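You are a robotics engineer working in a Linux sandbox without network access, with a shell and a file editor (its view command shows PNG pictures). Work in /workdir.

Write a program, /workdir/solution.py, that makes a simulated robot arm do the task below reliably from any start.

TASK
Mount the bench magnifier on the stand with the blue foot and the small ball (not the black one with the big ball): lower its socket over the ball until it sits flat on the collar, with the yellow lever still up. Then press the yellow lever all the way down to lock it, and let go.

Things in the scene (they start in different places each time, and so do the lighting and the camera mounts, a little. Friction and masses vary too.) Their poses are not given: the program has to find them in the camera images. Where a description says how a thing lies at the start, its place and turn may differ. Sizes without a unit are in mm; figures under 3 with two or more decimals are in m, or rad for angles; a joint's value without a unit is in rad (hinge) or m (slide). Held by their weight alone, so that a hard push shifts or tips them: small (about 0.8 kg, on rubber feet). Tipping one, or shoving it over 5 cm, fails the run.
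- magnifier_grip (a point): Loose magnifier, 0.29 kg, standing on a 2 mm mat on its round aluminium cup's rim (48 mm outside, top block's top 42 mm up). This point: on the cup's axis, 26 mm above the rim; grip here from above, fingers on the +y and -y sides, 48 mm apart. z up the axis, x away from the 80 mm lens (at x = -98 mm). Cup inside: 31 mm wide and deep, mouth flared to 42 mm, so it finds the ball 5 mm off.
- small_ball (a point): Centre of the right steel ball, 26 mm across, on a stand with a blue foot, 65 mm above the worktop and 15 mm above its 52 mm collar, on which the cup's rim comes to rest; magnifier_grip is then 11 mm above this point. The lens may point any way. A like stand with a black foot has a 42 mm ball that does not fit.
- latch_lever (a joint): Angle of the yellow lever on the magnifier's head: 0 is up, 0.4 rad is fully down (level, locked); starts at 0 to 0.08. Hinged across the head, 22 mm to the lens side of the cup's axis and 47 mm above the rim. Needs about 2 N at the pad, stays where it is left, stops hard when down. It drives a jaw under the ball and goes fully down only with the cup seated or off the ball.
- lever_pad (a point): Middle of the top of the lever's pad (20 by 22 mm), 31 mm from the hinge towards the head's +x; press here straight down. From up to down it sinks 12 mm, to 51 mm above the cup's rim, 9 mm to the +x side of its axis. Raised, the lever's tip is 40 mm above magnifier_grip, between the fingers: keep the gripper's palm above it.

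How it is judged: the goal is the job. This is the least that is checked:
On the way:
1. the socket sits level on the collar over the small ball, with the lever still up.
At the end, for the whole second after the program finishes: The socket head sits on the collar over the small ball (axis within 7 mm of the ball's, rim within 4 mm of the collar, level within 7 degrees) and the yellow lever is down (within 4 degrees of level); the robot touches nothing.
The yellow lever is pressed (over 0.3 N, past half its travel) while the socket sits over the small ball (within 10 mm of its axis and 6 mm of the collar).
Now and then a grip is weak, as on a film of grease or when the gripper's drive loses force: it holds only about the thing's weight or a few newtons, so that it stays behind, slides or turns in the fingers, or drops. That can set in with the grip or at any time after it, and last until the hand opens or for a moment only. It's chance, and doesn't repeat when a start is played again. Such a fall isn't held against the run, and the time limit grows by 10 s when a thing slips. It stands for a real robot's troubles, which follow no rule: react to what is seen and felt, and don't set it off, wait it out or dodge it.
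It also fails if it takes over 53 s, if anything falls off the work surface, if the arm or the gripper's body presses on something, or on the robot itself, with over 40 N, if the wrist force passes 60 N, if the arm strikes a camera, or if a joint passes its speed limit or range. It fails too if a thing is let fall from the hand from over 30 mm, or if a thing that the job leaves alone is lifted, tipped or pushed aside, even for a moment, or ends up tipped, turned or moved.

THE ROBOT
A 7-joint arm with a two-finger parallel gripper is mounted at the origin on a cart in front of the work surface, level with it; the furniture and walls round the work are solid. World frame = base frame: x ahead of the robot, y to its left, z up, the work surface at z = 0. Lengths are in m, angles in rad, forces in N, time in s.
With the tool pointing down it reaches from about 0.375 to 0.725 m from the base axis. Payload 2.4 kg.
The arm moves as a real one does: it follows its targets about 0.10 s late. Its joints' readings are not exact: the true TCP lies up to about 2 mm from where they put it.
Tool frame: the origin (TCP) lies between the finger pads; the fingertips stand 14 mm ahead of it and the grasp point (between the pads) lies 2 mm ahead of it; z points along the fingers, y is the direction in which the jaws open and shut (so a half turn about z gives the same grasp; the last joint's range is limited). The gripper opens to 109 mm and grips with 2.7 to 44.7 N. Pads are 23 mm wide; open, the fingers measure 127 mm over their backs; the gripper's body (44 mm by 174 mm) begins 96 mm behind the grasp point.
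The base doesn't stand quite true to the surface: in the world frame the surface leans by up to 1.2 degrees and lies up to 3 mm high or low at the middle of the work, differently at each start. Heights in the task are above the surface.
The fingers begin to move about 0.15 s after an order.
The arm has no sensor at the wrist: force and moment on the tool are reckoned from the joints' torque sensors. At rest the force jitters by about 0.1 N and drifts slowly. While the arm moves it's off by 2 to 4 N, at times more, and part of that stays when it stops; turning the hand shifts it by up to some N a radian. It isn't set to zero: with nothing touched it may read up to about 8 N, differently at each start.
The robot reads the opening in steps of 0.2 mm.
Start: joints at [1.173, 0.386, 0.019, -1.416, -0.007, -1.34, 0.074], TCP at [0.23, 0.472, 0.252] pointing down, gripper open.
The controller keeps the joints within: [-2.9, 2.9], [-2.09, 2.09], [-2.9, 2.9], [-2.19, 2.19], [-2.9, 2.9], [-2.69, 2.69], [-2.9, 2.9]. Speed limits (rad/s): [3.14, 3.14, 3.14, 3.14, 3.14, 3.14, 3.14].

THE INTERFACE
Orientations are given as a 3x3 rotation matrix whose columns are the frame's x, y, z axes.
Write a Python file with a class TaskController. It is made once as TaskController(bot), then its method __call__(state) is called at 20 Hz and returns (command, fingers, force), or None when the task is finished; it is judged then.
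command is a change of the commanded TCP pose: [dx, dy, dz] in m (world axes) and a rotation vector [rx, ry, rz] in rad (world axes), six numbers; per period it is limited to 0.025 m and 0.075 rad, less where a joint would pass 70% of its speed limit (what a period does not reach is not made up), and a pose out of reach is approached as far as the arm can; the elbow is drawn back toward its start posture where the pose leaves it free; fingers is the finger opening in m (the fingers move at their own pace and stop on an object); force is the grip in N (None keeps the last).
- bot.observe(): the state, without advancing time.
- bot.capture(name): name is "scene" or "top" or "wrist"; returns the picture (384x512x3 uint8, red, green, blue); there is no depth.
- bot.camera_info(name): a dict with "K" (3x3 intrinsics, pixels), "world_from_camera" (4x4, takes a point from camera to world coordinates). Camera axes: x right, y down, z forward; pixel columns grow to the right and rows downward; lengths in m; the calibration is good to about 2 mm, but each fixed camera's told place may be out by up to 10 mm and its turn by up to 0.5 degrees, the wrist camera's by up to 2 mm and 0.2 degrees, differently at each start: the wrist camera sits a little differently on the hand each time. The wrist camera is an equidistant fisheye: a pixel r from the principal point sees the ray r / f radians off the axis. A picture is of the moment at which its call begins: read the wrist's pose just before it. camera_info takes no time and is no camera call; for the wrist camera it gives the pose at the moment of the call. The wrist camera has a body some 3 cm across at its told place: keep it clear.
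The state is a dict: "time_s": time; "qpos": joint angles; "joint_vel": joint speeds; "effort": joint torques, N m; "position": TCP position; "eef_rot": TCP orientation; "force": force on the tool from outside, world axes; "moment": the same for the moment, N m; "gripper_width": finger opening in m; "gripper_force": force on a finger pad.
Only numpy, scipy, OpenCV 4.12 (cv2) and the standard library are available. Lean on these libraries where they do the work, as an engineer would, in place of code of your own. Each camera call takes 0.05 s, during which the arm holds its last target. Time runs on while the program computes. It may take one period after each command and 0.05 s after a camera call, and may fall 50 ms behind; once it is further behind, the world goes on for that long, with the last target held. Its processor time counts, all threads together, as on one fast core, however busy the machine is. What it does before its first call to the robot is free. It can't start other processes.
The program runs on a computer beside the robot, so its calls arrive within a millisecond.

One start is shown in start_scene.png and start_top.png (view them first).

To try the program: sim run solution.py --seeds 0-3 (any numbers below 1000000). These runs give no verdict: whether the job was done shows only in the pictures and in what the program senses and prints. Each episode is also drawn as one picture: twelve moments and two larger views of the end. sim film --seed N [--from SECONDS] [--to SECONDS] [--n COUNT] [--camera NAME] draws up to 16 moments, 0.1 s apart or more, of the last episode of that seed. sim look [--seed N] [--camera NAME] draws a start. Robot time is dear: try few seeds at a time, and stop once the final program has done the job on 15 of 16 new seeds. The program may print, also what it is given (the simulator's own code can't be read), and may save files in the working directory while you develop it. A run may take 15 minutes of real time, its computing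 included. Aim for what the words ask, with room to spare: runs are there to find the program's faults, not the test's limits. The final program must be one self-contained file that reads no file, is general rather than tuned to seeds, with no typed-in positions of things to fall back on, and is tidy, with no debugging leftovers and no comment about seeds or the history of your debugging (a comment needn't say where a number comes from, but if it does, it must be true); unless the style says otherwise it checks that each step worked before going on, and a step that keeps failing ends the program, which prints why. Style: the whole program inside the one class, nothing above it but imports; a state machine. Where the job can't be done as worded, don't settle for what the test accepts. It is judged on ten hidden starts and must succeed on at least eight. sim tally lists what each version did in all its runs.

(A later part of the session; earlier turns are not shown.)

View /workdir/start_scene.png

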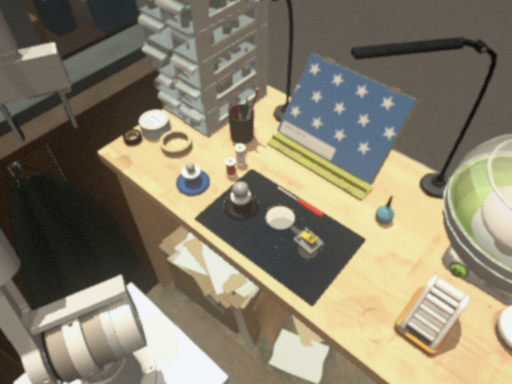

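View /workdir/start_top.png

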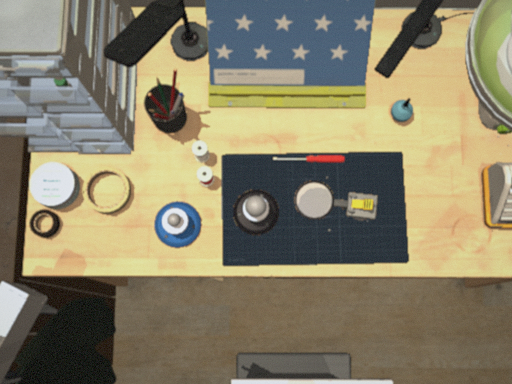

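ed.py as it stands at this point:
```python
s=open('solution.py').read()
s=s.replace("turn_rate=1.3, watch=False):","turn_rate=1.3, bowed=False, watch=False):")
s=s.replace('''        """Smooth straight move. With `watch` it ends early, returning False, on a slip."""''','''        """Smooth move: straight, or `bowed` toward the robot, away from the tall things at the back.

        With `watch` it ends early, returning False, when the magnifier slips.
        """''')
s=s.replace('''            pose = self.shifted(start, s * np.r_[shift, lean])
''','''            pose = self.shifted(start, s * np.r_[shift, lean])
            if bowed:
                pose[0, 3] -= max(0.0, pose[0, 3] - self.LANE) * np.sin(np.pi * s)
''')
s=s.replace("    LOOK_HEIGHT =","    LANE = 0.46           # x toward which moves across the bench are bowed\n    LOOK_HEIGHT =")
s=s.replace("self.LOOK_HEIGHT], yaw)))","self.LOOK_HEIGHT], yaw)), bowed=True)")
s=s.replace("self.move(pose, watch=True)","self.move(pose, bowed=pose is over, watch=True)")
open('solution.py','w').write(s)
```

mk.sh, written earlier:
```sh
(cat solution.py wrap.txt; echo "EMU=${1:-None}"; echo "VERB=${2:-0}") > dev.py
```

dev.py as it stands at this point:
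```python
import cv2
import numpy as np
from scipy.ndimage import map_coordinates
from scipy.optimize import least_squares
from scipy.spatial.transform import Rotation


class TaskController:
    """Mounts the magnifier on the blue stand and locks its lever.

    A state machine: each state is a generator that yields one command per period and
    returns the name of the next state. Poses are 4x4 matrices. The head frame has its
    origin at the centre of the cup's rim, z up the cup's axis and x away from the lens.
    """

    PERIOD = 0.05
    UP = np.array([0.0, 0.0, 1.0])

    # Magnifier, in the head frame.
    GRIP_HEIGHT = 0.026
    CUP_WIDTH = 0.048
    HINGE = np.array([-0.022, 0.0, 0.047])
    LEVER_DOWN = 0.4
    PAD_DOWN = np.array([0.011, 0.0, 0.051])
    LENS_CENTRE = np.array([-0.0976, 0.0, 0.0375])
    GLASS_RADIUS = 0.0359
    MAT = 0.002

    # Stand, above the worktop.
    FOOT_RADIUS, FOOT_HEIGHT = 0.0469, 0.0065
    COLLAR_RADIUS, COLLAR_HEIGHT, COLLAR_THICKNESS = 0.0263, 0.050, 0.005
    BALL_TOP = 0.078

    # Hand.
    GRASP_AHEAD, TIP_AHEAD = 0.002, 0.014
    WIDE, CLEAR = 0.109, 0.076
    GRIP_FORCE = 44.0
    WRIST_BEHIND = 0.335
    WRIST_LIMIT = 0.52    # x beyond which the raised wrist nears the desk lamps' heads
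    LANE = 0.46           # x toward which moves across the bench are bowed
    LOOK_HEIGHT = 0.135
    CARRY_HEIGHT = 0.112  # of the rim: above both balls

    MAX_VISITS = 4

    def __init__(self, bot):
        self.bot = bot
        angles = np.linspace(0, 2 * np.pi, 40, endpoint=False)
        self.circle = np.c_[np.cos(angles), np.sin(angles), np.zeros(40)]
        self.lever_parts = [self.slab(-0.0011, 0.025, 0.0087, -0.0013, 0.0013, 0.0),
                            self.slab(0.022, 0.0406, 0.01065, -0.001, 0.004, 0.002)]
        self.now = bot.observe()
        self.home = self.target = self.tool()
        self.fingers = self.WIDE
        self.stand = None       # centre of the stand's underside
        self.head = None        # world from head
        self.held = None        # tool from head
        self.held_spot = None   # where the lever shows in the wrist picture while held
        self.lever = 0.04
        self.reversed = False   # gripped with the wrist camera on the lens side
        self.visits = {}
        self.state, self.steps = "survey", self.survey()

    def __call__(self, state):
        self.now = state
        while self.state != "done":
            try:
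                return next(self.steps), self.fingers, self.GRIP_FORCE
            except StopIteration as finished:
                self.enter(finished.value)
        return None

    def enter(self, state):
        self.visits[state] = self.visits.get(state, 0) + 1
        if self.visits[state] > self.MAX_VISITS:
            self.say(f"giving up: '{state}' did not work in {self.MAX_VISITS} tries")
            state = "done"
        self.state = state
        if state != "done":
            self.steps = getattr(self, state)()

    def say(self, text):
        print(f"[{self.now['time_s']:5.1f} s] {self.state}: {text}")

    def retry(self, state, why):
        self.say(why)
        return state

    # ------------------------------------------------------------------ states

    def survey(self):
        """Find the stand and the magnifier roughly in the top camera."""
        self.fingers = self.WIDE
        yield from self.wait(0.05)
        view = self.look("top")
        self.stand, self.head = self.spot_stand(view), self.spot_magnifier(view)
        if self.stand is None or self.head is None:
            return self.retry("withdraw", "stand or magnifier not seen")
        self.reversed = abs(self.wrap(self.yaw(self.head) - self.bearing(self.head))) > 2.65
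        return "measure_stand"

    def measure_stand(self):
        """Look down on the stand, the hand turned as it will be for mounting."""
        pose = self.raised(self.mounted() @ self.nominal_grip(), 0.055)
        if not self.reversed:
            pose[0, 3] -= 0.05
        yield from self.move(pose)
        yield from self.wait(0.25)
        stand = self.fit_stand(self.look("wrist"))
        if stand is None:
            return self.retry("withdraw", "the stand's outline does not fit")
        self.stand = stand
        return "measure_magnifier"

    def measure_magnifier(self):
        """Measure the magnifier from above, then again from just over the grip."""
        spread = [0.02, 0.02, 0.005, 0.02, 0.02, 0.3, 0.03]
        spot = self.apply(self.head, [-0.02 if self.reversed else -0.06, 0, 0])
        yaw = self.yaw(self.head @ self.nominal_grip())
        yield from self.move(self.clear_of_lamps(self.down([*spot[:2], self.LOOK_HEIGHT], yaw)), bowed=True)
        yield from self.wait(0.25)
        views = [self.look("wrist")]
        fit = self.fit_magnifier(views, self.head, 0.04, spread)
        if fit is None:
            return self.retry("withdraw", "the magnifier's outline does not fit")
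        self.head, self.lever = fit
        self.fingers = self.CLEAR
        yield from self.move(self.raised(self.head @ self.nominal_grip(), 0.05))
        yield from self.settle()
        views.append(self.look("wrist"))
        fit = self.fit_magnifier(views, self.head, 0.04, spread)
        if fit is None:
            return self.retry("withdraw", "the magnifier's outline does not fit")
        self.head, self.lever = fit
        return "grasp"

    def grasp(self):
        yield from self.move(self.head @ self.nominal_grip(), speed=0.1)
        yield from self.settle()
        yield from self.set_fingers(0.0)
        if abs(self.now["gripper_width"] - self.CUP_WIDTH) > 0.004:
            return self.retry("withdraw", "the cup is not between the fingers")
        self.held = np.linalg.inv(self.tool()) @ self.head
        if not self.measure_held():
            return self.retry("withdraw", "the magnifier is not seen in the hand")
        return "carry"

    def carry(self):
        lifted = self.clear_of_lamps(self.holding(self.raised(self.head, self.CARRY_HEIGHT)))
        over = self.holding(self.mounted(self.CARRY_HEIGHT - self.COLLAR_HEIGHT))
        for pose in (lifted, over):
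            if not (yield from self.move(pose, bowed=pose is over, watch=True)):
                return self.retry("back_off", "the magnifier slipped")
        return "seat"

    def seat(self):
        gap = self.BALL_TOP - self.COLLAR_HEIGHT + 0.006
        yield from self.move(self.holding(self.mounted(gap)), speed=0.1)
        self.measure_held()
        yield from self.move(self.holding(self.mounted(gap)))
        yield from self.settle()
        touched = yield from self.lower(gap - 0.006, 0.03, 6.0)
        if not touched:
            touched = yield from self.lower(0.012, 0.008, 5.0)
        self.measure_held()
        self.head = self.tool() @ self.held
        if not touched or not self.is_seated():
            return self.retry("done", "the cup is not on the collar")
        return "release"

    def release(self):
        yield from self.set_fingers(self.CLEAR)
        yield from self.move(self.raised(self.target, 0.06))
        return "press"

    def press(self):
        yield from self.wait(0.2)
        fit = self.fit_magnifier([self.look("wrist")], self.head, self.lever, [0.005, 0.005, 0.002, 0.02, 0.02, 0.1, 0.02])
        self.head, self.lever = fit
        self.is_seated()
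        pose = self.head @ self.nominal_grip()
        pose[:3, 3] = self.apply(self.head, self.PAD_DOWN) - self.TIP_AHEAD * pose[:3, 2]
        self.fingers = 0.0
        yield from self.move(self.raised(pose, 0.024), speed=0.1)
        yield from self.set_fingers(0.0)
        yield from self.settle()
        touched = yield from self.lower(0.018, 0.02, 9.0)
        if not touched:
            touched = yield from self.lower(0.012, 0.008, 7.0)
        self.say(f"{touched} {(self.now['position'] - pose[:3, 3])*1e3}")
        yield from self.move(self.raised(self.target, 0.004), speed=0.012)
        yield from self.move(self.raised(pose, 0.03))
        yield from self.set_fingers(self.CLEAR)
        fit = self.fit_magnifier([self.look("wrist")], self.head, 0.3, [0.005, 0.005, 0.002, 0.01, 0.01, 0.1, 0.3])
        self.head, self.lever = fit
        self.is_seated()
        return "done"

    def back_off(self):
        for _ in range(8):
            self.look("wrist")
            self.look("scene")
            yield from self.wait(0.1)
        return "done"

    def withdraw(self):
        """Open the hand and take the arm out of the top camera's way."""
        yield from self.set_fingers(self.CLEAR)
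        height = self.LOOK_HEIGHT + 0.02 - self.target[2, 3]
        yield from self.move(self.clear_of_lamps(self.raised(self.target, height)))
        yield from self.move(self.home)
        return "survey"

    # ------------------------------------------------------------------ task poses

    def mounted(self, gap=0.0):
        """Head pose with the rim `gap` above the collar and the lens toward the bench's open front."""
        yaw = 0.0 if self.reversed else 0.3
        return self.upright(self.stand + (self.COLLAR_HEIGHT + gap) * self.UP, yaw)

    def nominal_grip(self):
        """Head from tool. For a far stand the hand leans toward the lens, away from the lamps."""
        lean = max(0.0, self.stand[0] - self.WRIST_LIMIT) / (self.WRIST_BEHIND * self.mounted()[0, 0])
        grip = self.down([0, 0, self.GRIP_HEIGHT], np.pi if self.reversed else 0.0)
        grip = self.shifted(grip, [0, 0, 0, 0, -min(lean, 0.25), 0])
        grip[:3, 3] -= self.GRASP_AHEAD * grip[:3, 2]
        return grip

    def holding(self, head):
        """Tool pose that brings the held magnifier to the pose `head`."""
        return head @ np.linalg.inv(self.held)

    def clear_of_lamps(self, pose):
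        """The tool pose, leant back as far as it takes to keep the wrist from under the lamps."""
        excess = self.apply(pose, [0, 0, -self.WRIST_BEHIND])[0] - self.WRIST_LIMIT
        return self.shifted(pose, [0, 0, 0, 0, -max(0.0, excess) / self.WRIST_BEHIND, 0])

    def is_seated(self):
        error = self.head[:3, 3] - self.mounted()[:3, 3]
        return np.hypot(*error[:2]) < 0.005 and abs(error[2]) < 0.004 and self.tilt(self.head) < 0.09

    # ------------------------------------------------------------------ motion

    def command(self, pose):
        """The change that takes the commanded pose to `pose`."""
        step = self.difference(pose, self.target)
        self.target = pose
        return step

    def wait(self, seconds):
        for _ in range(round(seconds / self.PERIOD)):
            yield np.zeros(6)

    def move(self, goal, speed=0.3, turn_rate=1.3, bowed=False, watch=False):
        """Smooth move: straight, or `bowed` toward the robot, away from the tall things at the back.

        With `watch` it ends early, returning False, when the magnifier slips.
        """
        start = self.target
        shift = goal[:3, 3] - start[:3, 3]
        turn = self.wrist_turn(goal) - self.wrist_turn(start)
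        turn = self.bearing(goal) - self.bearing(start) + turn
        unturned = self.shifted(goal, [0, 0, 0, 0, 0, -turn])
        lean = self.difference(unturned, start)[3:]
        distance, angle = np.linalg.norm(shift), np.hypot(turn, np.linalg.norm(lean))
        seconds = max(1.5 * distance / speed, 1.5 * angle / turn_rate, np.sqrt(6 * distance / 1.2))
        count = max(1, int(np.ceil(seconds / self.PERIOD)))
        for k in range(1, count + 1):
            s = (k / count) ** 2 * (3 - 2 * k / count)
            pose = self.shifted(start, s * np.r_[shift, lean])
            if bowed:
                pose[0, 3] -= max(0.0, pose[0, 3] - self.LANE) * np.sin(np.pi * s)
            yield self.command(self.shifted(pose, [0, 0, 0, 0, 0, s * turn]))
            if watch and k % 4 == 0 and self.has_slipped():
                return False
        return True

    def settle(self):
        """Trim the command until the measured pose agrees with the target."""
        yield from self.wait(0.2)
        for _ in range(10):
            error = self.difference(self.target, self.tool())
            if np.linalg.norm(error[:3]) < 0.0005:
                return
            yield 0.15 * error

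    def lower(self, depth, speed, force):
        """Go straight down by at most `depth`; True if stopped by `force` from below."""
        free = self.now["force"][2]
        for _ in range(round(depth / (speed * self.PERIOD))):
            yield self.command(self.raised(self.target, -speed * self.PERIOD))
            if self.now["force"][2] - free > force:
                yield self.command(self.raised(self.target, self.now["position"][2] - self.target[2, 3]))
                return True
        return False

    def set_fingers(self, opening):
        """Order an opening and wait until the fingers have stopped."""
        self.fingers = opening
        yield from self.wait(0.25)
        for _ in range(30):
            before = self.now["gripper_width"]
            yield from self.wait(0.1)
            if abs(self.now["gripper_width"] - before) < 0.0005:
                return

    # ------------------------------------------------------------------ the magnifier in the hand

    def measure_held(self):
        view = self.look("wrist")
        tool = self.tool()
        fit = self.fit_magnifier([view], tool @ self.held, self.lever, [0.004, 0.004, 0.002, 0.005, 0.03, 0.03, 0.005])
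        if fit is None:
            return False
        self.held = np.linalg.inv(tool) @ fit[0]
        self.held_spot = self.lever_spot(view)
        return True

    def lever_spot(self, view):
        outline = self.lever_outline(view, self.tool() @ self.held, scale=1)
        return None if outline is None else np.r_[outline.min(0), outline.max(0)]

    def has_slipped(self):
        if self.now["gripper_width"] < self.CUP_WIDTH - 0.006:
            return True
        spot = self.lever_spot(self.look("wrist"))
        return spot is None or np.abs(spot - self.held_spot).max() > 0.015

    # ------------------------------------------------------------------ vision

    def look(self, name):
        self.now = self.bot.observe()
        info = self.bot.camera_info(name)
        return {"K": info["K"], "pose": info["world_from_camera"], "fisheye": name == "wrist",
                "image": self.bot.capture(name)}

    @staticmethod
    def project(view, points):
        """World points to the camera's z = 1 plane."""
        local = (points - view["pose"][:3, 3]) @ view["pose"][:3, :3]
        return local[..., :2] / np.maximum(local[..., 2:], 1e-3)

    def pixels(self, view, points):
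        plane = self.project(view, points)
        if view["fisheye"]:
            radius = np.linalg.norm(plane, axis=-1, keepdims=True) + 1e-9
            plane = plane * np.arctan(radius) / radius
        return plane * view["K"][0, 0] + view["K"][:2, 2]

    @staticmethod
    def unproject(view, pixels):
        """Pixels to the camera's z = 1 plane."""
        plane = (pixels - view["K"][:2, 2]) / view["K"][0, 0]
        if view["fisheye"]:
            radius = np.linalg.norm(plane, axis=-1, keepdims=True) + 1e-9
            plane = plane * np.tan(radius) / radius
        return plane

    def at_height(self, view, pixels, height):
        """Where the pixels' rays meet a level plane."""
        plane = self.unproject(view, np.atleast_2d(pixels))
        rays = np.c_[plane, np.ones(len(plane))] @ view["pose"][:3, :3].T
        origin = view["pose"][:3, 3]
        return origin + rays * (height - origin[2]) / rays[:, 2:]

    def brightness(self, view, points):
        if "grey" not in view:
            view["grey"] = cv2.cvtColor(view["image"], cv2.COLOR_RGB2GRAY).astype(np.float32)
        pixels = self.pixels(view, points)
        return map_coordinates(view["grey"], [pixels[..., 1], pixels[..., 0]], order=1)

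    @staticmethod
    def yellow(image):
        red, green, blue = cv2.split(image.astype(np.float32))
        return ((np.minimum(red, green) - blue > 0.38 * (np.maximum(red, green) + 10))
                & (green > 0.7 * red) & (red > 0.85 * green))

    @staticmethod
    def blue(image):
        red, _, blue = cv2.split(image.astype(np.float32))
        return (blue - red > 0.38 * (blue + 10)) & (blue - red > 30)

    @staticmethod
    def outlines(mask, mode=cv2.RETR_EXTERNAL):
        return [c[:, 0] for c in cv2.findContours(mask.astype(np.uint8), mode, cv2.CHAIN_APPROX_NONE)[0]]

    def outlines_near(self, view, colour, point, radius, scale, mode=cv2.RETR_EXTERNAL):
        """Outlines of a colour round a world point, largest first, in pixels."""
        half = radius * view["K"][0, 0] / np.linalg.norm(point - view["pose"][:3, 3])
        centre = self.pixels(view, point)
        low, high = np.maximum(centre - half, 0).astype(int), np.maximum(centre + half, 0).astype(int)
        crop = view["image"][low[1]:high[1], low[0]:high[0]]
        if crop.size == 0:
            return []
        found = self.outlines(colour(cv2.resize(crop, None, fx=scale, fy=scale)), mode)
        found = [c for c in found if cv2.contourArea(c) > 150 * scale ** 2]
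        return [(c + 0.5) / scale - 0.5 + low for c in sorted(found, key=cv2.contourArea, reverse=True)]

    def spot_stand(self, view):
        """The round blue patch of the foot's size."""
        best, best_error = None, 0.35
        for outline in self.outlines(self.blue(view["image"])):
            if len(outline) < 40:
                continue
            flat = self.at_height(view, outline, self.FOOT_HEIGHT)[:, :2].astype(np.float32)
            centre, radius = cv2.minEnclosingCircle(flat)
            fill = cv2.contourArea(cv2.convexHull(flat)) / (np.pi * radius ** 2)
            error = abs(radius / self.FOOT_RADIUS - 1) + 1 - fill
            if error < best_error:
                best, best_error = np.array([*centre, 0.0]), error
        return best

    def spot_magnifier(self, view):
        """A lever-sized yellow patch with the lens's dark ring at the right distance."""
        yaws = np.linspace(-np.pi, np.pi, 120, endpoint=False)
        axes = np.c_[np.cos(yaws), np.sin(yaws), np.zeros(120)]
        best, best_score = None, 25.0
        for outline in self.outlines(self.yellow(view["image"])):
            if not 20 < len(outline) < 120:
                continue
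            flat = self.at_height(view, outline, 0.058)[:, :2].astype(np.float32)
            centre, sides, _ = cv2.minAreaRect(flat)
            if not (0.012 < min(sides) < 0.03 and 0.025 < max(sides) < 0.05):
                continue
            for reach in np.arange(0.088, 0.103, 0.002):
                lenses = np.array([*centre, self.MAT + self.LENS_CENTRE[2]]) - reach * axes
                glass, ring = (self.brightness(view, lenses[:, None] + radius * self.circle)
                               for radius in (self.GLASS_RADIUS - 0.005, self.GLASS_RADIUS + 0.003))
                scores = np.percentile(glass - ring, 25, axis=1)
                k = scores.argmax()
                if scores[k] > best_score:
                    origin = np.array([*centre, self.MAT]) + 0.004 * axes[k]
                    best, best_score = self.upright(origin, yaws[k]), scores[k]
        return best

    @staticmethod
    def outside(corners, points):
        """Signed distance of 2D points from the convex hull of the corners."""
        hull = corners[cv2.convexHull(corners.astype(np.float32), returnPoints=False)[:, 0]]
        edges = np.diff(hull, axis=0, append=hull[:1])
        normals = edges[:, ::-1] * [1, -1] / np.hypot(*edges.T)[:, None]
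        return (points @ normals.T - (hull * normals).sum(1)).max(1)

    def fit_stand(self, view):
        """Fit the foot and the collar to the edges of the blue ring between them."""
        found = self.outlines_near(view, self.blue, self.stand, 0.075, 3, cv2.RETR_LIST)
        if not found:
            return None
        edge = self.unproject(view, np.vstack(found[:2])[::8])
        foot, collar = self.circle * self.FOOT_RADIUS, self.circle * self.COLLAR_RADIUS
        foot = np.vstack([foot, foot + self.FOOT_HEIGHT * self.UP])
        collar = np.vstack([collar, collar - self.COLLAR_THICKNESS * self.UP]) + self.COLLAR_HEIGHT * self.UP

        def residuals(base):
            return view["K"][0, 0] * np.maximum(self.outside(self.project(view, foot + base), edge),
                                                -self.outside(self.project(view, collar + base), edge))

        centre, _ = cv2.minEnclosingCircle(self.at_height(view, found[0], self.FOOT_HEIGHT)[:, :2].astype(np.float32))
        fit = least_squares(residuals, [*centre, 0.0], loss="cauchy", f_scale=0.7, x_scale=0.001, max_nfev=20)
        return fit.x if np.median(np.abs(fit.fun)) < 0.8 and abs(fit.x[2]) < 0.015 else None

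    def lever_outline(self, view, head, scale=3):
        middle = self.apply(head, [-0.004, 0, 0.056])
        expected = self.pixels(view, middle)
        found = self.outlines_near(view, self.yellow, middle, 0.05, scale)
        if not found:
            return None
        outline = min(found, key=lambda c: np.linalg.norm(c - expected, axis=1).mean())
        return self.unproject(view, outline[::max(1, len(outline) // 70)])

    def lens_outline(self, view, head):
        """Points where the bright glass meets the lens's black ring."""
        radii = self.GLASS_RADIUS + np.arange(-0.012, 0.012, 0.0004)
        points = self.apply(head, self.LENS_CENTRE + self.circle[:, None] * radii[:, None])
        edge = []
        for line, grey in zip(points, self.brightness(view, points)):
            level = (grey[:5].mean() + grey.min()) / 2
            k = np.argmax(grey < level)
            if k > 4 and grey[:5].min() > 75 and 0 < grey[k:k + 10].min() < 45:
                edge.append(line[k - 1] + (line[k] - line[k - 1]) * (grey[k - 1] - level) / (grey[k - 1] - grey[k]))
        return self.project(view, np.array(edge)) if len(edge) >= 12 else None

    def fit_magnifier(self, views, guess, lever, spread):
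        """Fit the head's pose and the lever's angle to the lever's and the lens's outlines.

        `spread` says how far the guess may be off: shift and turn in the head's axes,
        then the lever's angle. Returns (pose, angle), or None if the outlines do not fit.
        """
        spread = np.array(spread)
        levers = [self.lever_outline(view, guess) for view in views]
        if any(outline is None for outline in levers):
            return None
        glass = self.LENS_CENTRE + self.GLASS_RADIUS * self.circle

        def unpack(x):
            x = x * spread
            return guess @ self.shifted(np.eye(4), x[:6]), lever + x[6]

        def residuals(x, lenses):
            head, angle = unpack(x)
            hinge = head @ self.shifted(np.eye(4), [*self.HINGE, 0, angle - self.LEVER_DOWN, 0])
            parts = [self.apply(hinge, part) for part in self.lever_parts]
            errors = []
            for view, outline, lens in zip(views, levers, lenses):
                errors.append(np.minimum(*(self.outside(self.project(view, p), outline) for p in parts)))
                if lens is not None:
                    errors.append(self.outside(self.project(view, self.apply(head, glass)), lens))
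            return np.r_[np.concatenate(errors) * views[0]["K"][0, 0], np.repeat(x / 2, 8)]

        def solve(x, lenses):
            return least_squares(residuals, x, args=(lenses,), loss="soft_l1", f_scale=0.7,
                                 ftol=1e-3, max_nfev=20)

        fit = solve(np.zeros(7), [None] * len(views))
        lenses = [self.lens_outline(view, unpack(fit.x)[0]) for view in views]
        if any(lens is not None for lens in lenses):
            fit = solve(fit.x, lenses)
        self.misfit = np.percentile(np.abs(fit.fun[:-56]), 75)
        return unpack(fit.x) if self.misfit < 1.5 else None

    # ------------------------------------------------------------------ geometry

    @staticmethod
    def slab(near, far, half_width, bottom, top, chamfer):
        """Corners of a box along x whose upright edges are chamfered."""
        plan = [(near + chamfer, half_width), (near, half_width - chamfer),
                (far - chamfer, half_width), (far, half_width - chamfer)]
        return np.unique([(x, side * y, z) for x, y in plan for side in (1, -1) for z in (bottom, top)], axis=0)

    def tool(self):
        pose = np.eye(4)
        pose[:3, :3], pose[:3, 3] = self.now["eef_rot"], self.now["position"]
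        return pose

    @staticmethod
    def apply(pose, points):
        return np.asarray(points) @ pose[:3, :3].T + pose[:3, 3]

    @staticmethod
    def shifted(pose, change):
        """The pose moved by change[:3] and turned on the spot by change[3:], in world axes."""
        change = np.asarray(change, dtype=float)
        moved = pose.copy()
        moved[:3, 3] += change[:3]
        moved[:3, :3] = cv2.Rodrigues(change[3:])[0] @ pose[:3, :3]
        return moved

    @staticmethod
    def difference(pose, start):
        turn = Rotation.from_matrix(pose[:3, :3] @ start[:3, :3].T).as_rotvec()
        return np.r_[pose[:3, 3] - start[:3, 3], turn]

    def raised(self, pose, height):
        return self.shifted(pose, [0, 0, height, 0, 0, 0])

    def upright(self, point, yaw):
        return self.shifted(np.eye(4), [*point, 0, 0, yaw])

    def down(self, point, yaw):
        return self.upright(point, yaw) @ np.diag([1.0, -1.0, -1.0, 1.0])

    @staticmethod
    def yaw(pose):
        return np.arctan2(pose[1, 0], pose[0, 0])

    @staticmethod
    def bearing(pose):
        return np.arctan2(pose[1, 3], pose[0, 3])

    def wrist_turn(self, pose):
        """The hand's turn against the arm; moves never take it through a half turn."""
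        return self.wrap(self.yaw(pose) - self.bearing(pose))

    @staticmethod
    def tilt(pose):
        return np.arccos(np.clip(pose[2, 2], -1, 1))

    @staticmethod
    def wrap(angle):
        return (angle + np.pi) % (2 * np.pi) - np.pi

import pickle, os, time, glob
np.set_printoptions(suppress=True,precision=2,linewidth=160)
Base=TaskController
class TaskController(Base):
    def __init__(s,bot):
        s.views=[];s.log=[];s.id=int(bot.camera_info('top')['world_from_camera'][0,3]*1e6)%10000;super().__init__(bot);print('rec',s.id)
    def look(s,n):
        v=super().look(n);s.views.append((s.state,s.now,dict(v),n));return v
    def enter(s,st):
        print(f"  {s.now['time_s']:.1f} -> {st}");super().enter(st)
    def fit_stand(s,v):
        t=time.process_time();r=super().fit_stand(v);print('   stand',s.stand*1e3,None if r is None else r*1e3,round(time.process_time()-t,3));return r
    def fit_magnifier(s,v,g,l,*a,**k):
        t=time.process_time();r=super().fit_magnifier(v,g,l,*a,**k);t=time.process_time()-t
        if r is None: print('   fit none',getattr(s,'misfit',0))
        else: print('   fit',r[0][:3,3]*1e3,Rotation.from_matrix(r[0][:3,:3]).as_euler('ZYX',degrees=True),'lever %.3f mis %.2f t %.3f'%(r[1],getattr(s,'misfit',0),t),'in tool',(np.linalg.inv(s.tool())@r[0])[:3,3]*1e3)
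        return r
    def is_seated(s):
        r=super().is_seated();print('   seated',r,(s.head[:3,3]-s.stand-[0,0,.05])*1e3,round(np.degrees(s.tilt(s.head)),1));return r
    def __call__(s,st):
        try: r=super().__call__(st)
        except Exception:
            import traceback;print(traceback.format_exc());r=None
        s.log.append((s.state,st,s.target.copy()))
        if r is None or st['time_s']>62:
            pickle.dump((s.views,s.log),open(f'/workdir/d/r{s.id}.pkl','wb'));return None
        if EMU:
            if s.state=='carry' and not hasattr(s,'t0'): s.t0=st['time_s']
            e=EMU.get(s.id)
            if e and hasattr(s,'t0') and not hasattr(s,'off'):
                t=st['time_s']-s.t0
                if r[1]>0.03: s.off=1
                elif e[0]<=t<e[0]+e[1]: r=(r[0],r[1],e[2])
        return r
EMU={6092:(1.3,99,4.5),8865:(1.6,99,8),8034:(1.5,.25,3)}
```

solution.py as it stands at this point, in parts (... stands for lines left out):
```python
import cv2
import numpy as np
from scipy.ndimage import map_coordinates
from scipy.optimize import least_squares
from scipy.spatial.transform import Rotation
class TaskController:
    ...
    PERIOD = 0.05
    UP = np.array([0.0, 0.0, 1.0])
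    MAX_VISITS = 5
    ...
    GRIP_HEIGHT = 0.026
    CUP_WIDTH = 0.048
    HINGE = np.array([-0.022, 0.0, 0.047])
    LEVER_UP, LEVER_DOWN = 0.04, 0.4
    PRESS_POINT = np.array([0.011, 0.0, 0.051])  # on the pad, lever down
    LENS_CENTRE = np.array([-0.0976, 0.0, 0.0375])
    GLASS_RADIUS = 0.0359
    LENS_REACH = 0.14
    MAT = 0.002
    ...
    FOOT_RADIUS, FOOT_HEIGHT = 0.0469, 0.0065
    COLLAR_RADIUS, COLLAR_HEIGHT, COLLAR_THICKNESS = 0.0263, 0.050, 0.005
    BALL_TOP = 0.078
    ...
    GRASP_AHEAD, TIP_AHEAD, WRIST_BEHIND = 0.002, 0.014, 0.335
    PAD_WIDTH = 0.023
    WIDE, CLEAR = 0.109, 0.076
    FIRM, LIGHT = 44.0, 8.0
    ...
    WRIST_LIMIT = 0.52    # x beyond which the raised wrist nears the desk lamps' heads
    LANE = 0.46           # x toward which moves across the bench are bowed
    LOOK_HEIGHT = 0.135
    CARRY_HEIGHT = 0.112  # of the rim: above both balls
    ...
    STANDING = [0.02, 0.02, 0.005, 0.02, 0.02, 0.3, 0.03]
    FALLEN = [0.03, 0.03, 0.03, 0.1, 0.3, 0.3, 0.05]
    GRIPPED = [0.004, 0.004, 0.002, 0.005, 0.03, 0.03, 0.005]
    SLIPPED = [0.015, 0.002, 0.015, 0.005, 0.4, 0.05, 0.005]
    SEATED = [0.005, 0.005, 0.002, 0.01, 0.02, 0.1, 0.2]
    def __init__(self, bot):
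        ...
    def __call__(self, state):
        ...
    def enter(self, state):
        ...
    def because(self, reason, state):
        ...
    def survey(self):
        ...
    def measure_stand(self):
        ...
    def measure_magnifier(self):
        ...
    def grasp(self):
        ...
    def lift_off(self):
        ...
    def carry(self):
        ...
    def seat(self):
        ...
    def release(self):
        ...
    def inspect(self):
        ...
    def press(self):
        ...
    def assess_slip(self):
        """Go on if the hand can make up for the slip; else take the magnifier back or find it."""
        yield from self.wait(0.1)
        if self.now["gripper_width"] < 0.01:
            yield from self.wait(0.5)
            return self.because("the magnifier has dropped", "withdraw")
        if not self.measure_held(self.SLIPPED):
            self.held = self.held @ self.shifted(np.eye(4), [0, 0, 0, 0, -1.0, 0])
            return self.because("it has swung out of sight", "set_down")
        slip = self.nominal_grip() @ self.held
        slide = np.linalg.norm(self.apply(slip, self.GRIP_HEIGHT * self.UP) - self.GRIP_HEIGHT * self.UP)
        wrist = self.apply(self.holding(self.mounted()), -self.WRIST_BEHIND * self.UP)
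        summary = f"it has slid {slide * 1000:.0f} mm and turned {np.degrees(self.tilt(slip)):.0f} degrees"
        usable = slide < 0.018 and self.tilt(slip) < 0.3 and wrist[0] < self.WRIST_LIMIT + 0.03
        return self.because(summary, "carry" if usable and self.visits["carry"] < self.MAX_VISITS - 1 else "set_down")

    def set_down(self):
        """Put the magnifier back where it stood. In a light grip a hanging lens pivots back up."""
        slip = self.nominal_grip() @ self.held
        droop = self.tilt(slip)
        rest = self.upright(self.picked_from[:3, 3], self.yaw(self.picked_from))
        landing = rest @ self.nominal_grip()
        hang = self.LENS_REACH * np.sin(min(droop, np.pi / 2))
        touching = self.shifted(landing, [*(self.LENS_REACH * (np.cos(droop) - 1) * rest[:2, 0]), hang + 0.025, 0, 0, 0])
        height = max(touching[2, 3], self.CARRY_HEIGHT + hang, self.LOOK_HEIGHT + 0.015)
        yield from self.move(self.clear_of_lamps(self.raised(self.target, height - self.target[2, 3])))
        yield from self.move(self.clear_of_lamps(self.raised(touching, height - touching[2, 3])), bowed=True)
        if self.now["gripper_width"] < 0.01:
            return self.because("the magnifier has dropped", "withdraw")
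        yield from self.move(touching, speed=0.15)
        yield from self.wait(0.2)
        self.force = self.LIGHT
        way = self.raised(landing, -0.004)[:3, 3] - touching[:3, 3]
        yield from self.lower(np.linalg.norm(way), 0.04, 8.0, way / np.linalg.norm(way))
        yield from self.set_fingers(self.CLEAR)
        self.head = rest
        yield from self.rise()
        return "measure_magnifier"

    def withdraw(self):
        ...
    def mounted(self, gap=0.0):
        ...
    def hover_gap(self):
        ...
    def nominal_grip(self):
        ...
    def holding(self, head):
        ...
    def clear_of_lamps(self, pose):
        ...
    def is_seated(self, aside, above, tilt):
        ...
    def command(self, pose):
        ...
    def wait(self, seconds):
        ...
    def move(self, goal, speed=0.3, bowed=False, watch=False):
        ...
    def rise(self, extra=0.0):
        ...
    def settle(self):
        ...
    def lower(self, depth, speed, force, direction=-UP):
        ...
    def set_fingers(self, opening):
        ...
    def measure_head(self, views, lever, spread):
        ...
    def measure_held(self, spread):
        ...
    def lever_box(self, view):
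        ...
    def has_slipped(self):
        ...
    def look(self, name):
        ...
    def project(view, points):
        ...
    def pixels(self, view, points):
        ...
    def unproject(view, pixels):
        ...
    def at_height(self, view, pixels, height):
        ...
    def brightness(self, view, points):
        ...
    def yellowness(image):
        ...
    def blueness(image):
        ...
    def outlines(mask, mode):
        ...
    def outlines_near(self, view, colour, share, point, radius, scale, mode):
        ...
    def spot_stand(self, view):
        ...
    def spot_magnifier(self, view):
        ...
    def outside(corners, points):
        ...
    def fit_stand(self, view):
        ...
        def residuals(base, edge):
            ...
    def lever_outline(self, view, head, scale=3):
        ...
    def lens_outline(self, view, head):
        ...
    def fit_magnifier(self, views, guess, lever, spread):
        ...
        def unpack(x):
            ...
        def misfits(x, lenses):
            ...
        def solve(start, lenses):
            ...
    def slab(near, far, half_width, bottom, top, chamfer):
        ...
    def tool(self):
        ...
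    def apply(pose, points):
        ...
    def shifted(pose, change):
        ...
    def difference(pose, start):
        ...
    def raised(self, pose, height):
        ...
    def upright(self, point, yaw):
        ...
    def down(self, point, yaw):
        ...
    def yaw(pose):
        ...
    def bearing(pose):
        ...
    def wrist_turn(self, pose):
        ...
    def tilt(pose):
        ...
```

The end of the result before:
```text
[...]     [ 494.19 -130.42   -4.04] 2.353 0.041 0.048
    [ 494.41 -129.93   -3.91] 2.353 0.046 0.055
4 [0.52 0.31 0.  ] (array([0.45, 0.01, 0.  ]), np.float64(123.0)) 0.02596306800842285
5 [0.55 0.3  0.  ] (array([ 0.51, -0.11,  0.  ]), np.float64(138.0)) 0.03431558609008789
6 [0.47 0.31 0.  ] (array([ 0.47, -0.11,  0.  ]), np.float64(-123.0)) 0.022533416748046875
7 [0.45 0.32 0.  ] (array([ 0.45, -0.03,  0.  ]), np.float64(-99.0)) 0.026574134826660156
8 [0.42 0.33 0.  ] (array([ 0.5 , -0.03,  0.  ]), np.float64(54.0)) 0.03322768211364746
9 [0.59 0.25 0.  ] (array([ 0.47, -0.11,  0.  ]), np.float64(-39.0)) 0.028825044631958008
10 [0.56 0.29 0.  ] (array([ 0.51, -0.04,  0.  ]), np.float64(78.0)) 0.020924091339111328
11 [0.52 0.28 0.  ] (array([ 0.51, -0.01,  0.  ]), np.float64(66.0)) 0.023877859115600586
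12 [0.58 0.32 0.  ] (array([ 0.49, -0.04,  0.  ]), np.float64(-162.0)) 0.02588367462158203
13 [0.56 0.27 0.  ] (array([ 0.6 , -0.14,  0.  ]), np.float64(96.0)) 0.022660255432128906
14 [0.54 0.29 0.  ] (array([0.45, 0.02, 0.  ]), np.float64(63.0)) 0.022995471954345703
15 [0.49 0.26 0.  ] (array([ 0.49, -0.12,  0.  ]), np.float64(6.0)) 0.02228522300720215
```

```bash
cd /workdir; sh mk.sh "{6092:(1.5,.3,.052,44),8034:(1.2,.3,.052,44)}"; sim run dev.py --seeds 0,9,12,13
```

```text
seed 0: ran (34.6 s)
  peaks (forces smoothed over 0.04 s; joint_speed as a share of its limit): {'wrist_N': 9.69, 'joint_speed': 0.24}
  printed:
    rec 6092
       stand [445.06 277.7    0.  ] [436.48 275.6    3.6 ] 0.036
    [ 9.2 s] carry -> assess_slip: the magnifier slipped
       fit none 0
    [ 9.3 s] assess_slip -> set_down: it has swung out of sight
    [11.0 s] set_down -> withdraw: the magnifier has dropped
       stand [436.48 275.6    3.6 ] [436.52 275.77   3.24] 0.02
       fit [446.96 137.69   5.19] [-27.42  -0.15   0.58] lever 0.072 t 0.048 in tool [ 52.19   2.33 131.31]
       fit [446.81 137.72   4.99] [-27.45  -0.13   0.63] lever 0.090 t 0.064 in tool [-0.4   0.7  77.83]
       fit [445.8  136.67   5.05] [-27.83   0.06   0.63] lever 0.090 t 0.040 in tool [-0.7   1.36 27.49]
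       fit [438.68 276.1   85.72] [17.43 -3.72 -0.  ] lever 0.089 t 0.036 in tool [ 1.13  1.47 30.08]
       fit [436.47 275.47  54.53] [17.25 -0.01  0.02] lever 0.090 t 0.028 in tool [ 0.92  1.47 30.38]
       seated True [-0.05 -0.3   1.29] 0.0
       fit [436.12 275.02  53.61] [17.19  0.03  0.07] lever 0.083 t 0.024 in tool [-0.65  0.33 87.88]
       seated True [-0.41 -0.75  0.37] 0.1
       fit [434.23 274.24  54.44] [17.28 -0.01  0.11] lever 0.438 t 0.040 in tool [-13.15   0.24  94.48]
       seated True [-2.29 -1.53  1.2 ] 0.1
    [33.2 s] inspect -> done: the magnifier is mounted and locked
       weak [(9.0, 0), (9.05, 0), (9.1, 0), (9.15, 0), (9.25, 0), (21.3, 26)] q7 0.9
seed 9: ran (16.15 s)
  peaks (forces smoothed over 0.04 s; joint_speed as a share of its limit): {'wrist_N': 5.74, 'joint_speed': 0.42}
  printed:
    rec 8034
       stand [586.04 261.07   0.  ] [575.5  257.67  -5.91] 0.032
    [ 9.8 s] carry -> assess_slip: the magnifier slipped
    [10.0 s] assess_slip -> set_down: it has swung out of sight
    [11.4 s] set_down -> withdraw: the magnifier has dropped
    [14.5 s] survey -> survey: the magnifier is not seen standing upright
    [14.6 s] survey -> survey: the magnifier is not seen standing upright
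    [14.7 s] survey -> survey: the magnifier is not seen standing upright
    [14.8 s] survey -> survey: the magnifier is not seen standing upright
    [14.8 s] survey -> done: giving up, 'survey' was tried 5 times
       weak [(9.7, 0), (9.75, 0), (9.8, 0), (9.85, 0), (9.95, 0)] q7 0.68
seed 12: ran (25.95 s)
  peaks (forces smoothed over 0.04 s; joint_speed as a share of its limit): {'wrist_N': 10.07, 'joint_speed': 0.49}
  printed:
    rec 3248
       stand [563.95 305.35   0.  ] [561.39 301.12  -1.97] 0.044
       seated True [0.32 0.03 2.98] 0.3
       fit [561.88 301.79  48.96] [ 0.99 -1.25 -0.05] lever -0.015 t 0.044 in tool [10.17  0.54 86.3 ]
       seated True [0.49 0.67 0.93] 1.2
       fit [558.1  301.6   49.01] [-1.07 -1.52 -0.01] lever 0.436 t 0.040 in tool [24.62  0.26 94.93]
       seated True [-3.29  0.48  0.98] 1.5
    [24.6 s] inspect -> done: the magnifier is mounted and locked
       weak [] q7 2.54
seed 13: ran (23.5 s)
  peaks (forces smoothed over 0.04 s; joint_speed as a share of its limit): {'wrist_N': 9.47, 'joint_speed': 0.56}
  printed:
    rec 8865
       stand [537.93 272.88   0.  ] [528.21 265.75  -1.18] 0.028
       seated True [-0.03  0.26  0.96] 0.1
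       fit [528.1  265.55  48.46] [17.31  0.55  0.06] lever 0.093 t 0.032 in tool [-2.04  0.43 89.17]
       seated True [-0.11 -0.2  -0.37] 0.6
       fit [525.35 264.71  48.96] [17.31  0.77  0.1 ] lever 0.461 t 0.039 in tool [-15.83  -0.13  94.16]
       seated True [-2.86 -1.04  0.14] 0.8
    [22.1 s] inspect -> done: the magnifier is mounted and locked
       weak [] q7 1.91
seed 0 drawn, picture: /workdir/pics/film_22_0.png
seed 9 drawn, picture: /workdir/pics/film_22_9.png
seed 12 drawn, picture: /workdir/pics/film_22_12.png
seed 13 drawn, picture: /workdir/pics/film_22_13.png
4 run
```

View /workdir/pics/film_22_9.png

View /workdir/pics/film_22_0.png

View /workdir/pics/film_22_12.png

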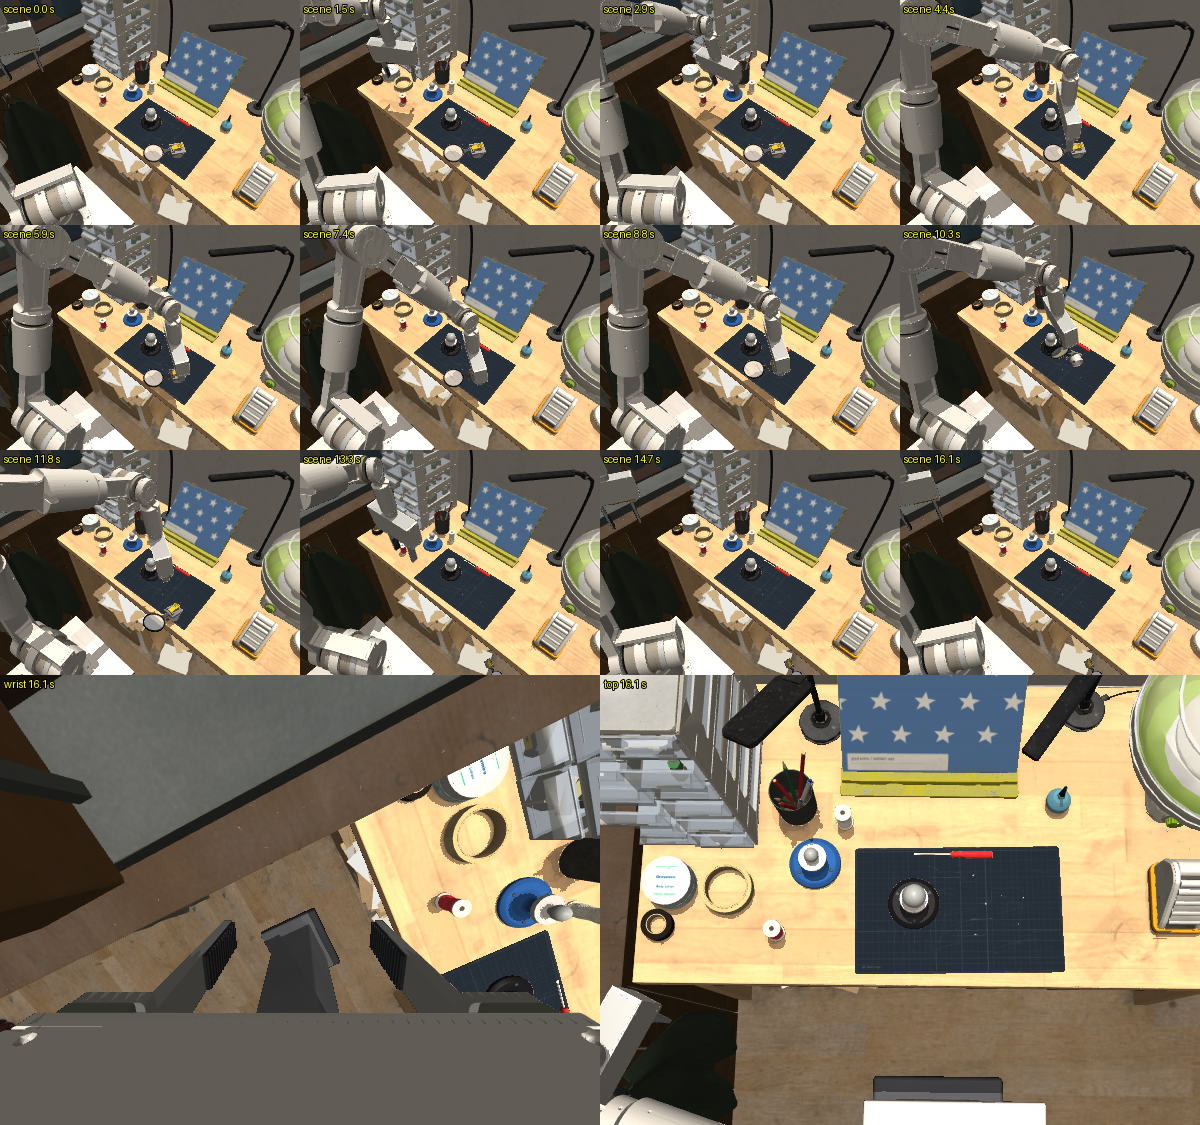

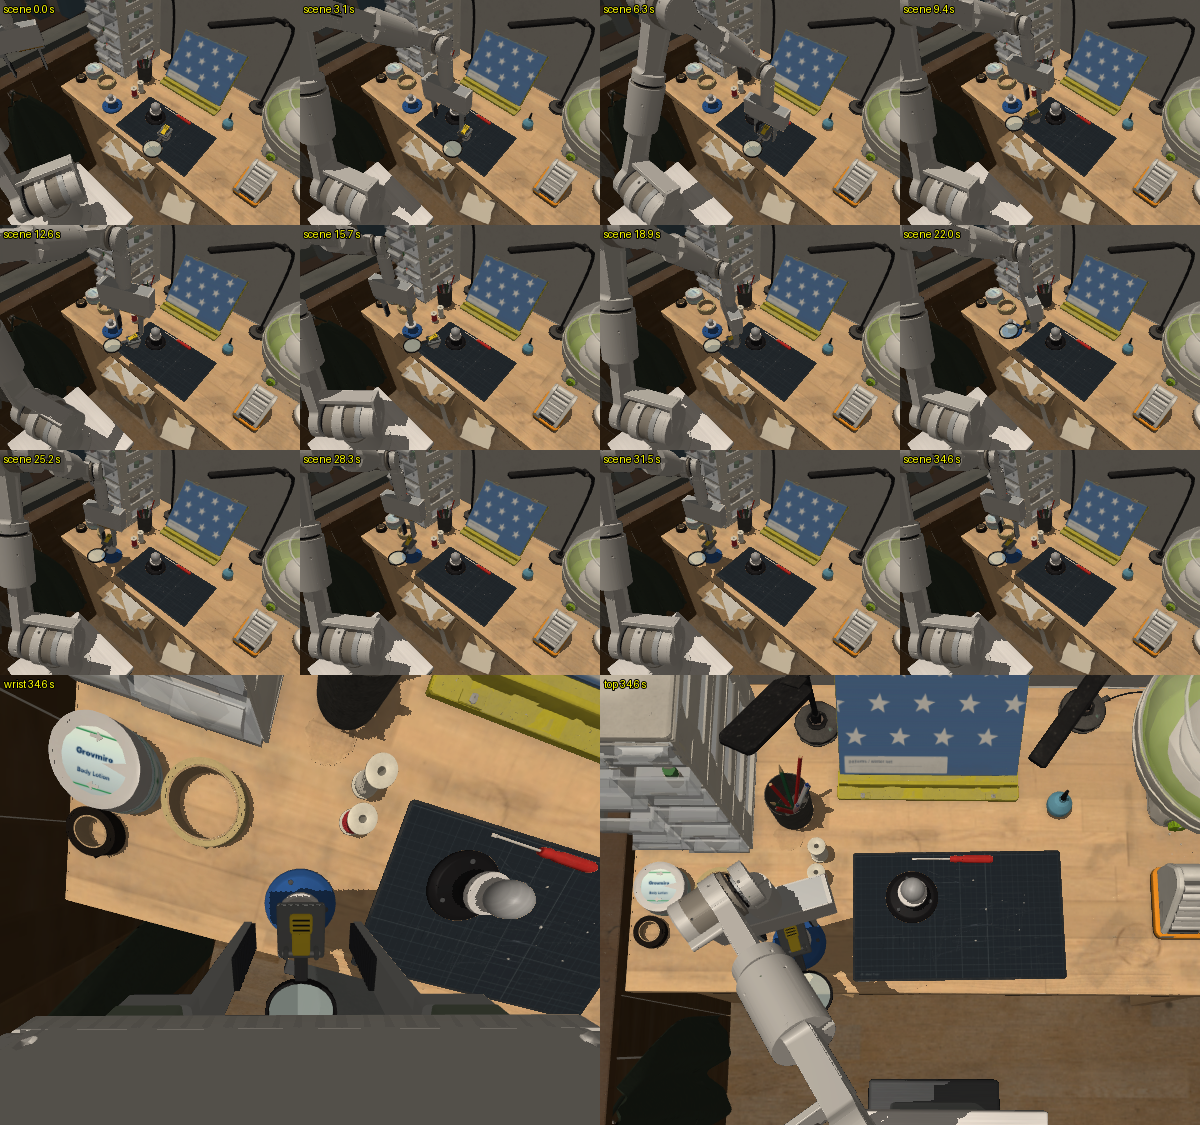

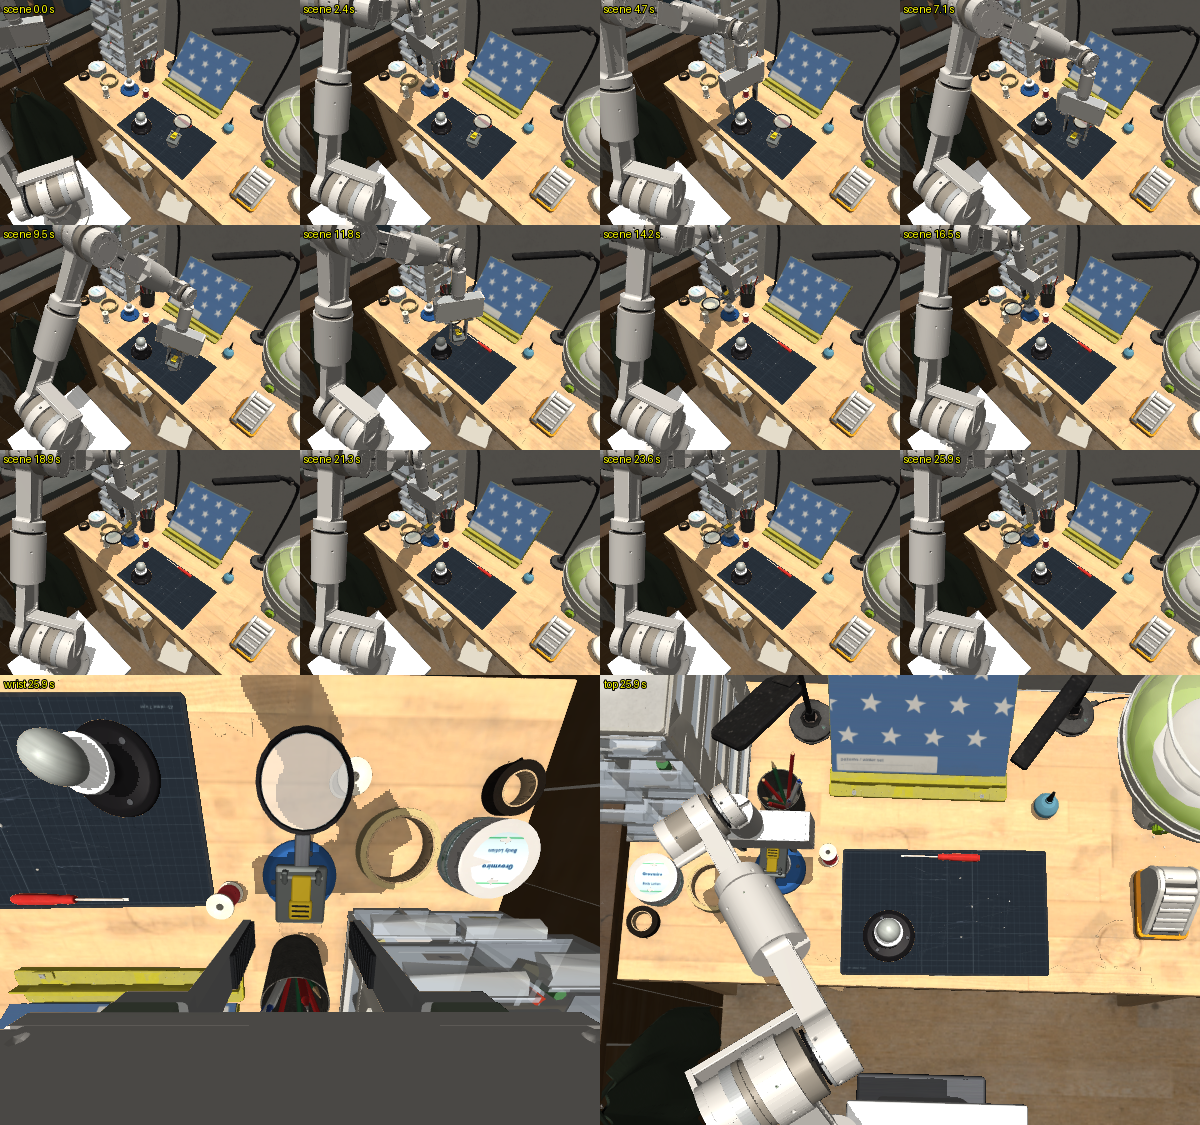

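```bash
cd /workdir; cat > ed.py <<'E'
s=open('solution.py').read()
s=s.replace('''        if self.now["gripper_width"] < 0.01:
            yield from self.wait(0.5)
            return self.because("the magnifier has dropped", "withdraw")
        if not self.measure_held(self.SLIPPED):''','''        if self.now["gripper_width"] < self.CUP_WIDTH - 0.004 or self.now["gripper_force"] < 0.5:
            yield from self.set_fingers(0.0)
        if self.now["gripper_width"] < 0.01:
            over_ball = np.linalg.norm(self.now["position"][:2] - self.stand[:2]) < 0.015
            return self.because("the magnifier has dropped", "release" if over_ball else "withdraw")
        if not self.measure_held(self.SLIPPED):''')
open('solution.py','w').write(s)
w=open('wrap.txt').read()
w=w.replace("if s.state=='carry' and not","if s.state=='lift_off' and not")
open('wrap.txt','w').write(w)
E
python3 ed.py; sh mk.sh "{6092:(1.4,.5,.0478,2.7),8865:(0,9,.0485,44),9649:(1.6,.5,.0476,2.7)}"; sim run dev.py --seeds 0,5,13
```

```text
seed 0: ran (21.8 s)
  peaks (forces smoothed over 0.04 s; joint_speed as a share of its limit): {'wrist_N': 10.09, 'joint_speed': 0.27}
  printed:
    rec 6092
       stand [445.06 277.7    0.  ] [436.48 275.6    3.6 ] 0.022
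       seated True [0.5  0.21 0.82] 0.3
       fit [436.6  275.32  53.66] [17.15 -0.03  0.05] lever 0.067 t 0.023 in tool [-0.18  0.51 88.2 ]
       seated True [ 0.12 -0.28  0.06] 0.1
       fit [434.13 274.67  54.48] [17.44 -0.08  0.06] lever 0.452 t 0.020 in tool [-13.41  -0.23  94.23]
       seated True [-2.35 -0.93  0.88] 0.1
    [20.4 s] inspect -> done: the magnifier is mounted and locked
       weak [(8.2, 3), (8.25, 3), (8.3, 3), (8.35, 3), (8.4, 3), (8.5, 3), (8.55, 3), (8.6, 3)] q7 0.35
seed 5: ran (23.75 s)
  peaks (forces smoothed over 0.04 s; joint_speed as a share of its limit): {'wrist_N': 11.12, 'joint_speed': 0.65}
  printed:
    rec 9649
       stand [542.47 284.46   0.  ] [544.17 285.61  -0.86] 0.035
       seated True [0.47 0.19 0.17] 0.2
       fit [545.37 284.95  47.93] [17.55  0.22  0.07] lever 0.124 t 0.047 in tool [-5.57  1.02 90.02]
       seated True [ 1.2  -0.67 -1.21] 0.2
       fit [541.06 282.87  48.1 ] [18.77  0.15  0.08] lever 0.455 t 0.012 in tool [-21.77   0.6   94.77]
       seated True [-3.11 -2.74 -1.04] 0.2
    [22.4 s] inspect -> done: the magnifier is mounted and locked
       weak [(9.45, 3), (9.5, 3), (9.55, 3), (9.65, 3), (9.7, 3), (9.75, 3), (9.8, 3), (9.9, 3)] q7 2.58
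seed 13: ran (29.9 s)
  peaks (forces smoothed over 0.04 s; joint_speed as a share of its limit): {'wrist_N': 12.01, 'joint_speed': 0.56}
  printed:
    rec 8865
       stand [537.93 272.88   0.  ] [528.21 265.75  -1.18] 0.015
    [10.3 s] lift_off -> measure_magnifier: the grip is weak
       fit [ 566.91 -146.9    -1.72] [93.79 -0.46  0.89] lever 0.075 t 0.040 in tool [ 56.94 -16.1  136.44]
       fit [ 567.03 -146.68   -0.89] [93.73 -0.72  0.69] lever 0.090 t 0.089 in tool [-2.34  1.73 77.01]
       fit [ 567.45 -146.4    -0.71] [93.56 -0.67  0.69] lever 0.090 t 0.028 in tool [-0.77  1.84 27.64]
       fit [526.97 265.61  83.1 ] [17.08  0.29  0.05] lever 0.090 t 0.032 in tool [-1.31  1.98 27.92]
       fit [528.38 266.02  49.75] [17.44  0.01  0.04] lever 0.090 t 0.024 in tool [-1.4   1.98 27.89]
       seated True [0.17 0.27 0.93] 0.0
       fit [528.23 265.45  48.69] [17.36  0.47  0.08] lever 0.093 t 0.035 in tool [-1.84  0.5  88.71]
       seated True [ 0.02 -0.3  -0.13] 0.5
       fit [525.38 264.57  48.95] [17.28  0.74  0.13] lever 0.460 t 0.023 in tool [-15.84  -0.18  94.44]
       seated True [-2.83 -1.18  0.13] 0.7
    [28.6 s] inspect -> done: the magnifier is mounted and locked
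       weak [(8.1, 0), (8.15, 0), (8.2, 0), (8.25, 0), (8.3, 0), (8.35, 0), (8.4, 0), (8.45, 0)] q7 2.0
seed 0 drawn, picture: /workdir/pics/film_25_0.png
seed 5 drawn, picture: /workdir/pics/film_25_5.png
seed 13 drawn, picture: /workdir/pics/film_25_13.png
3 run
```

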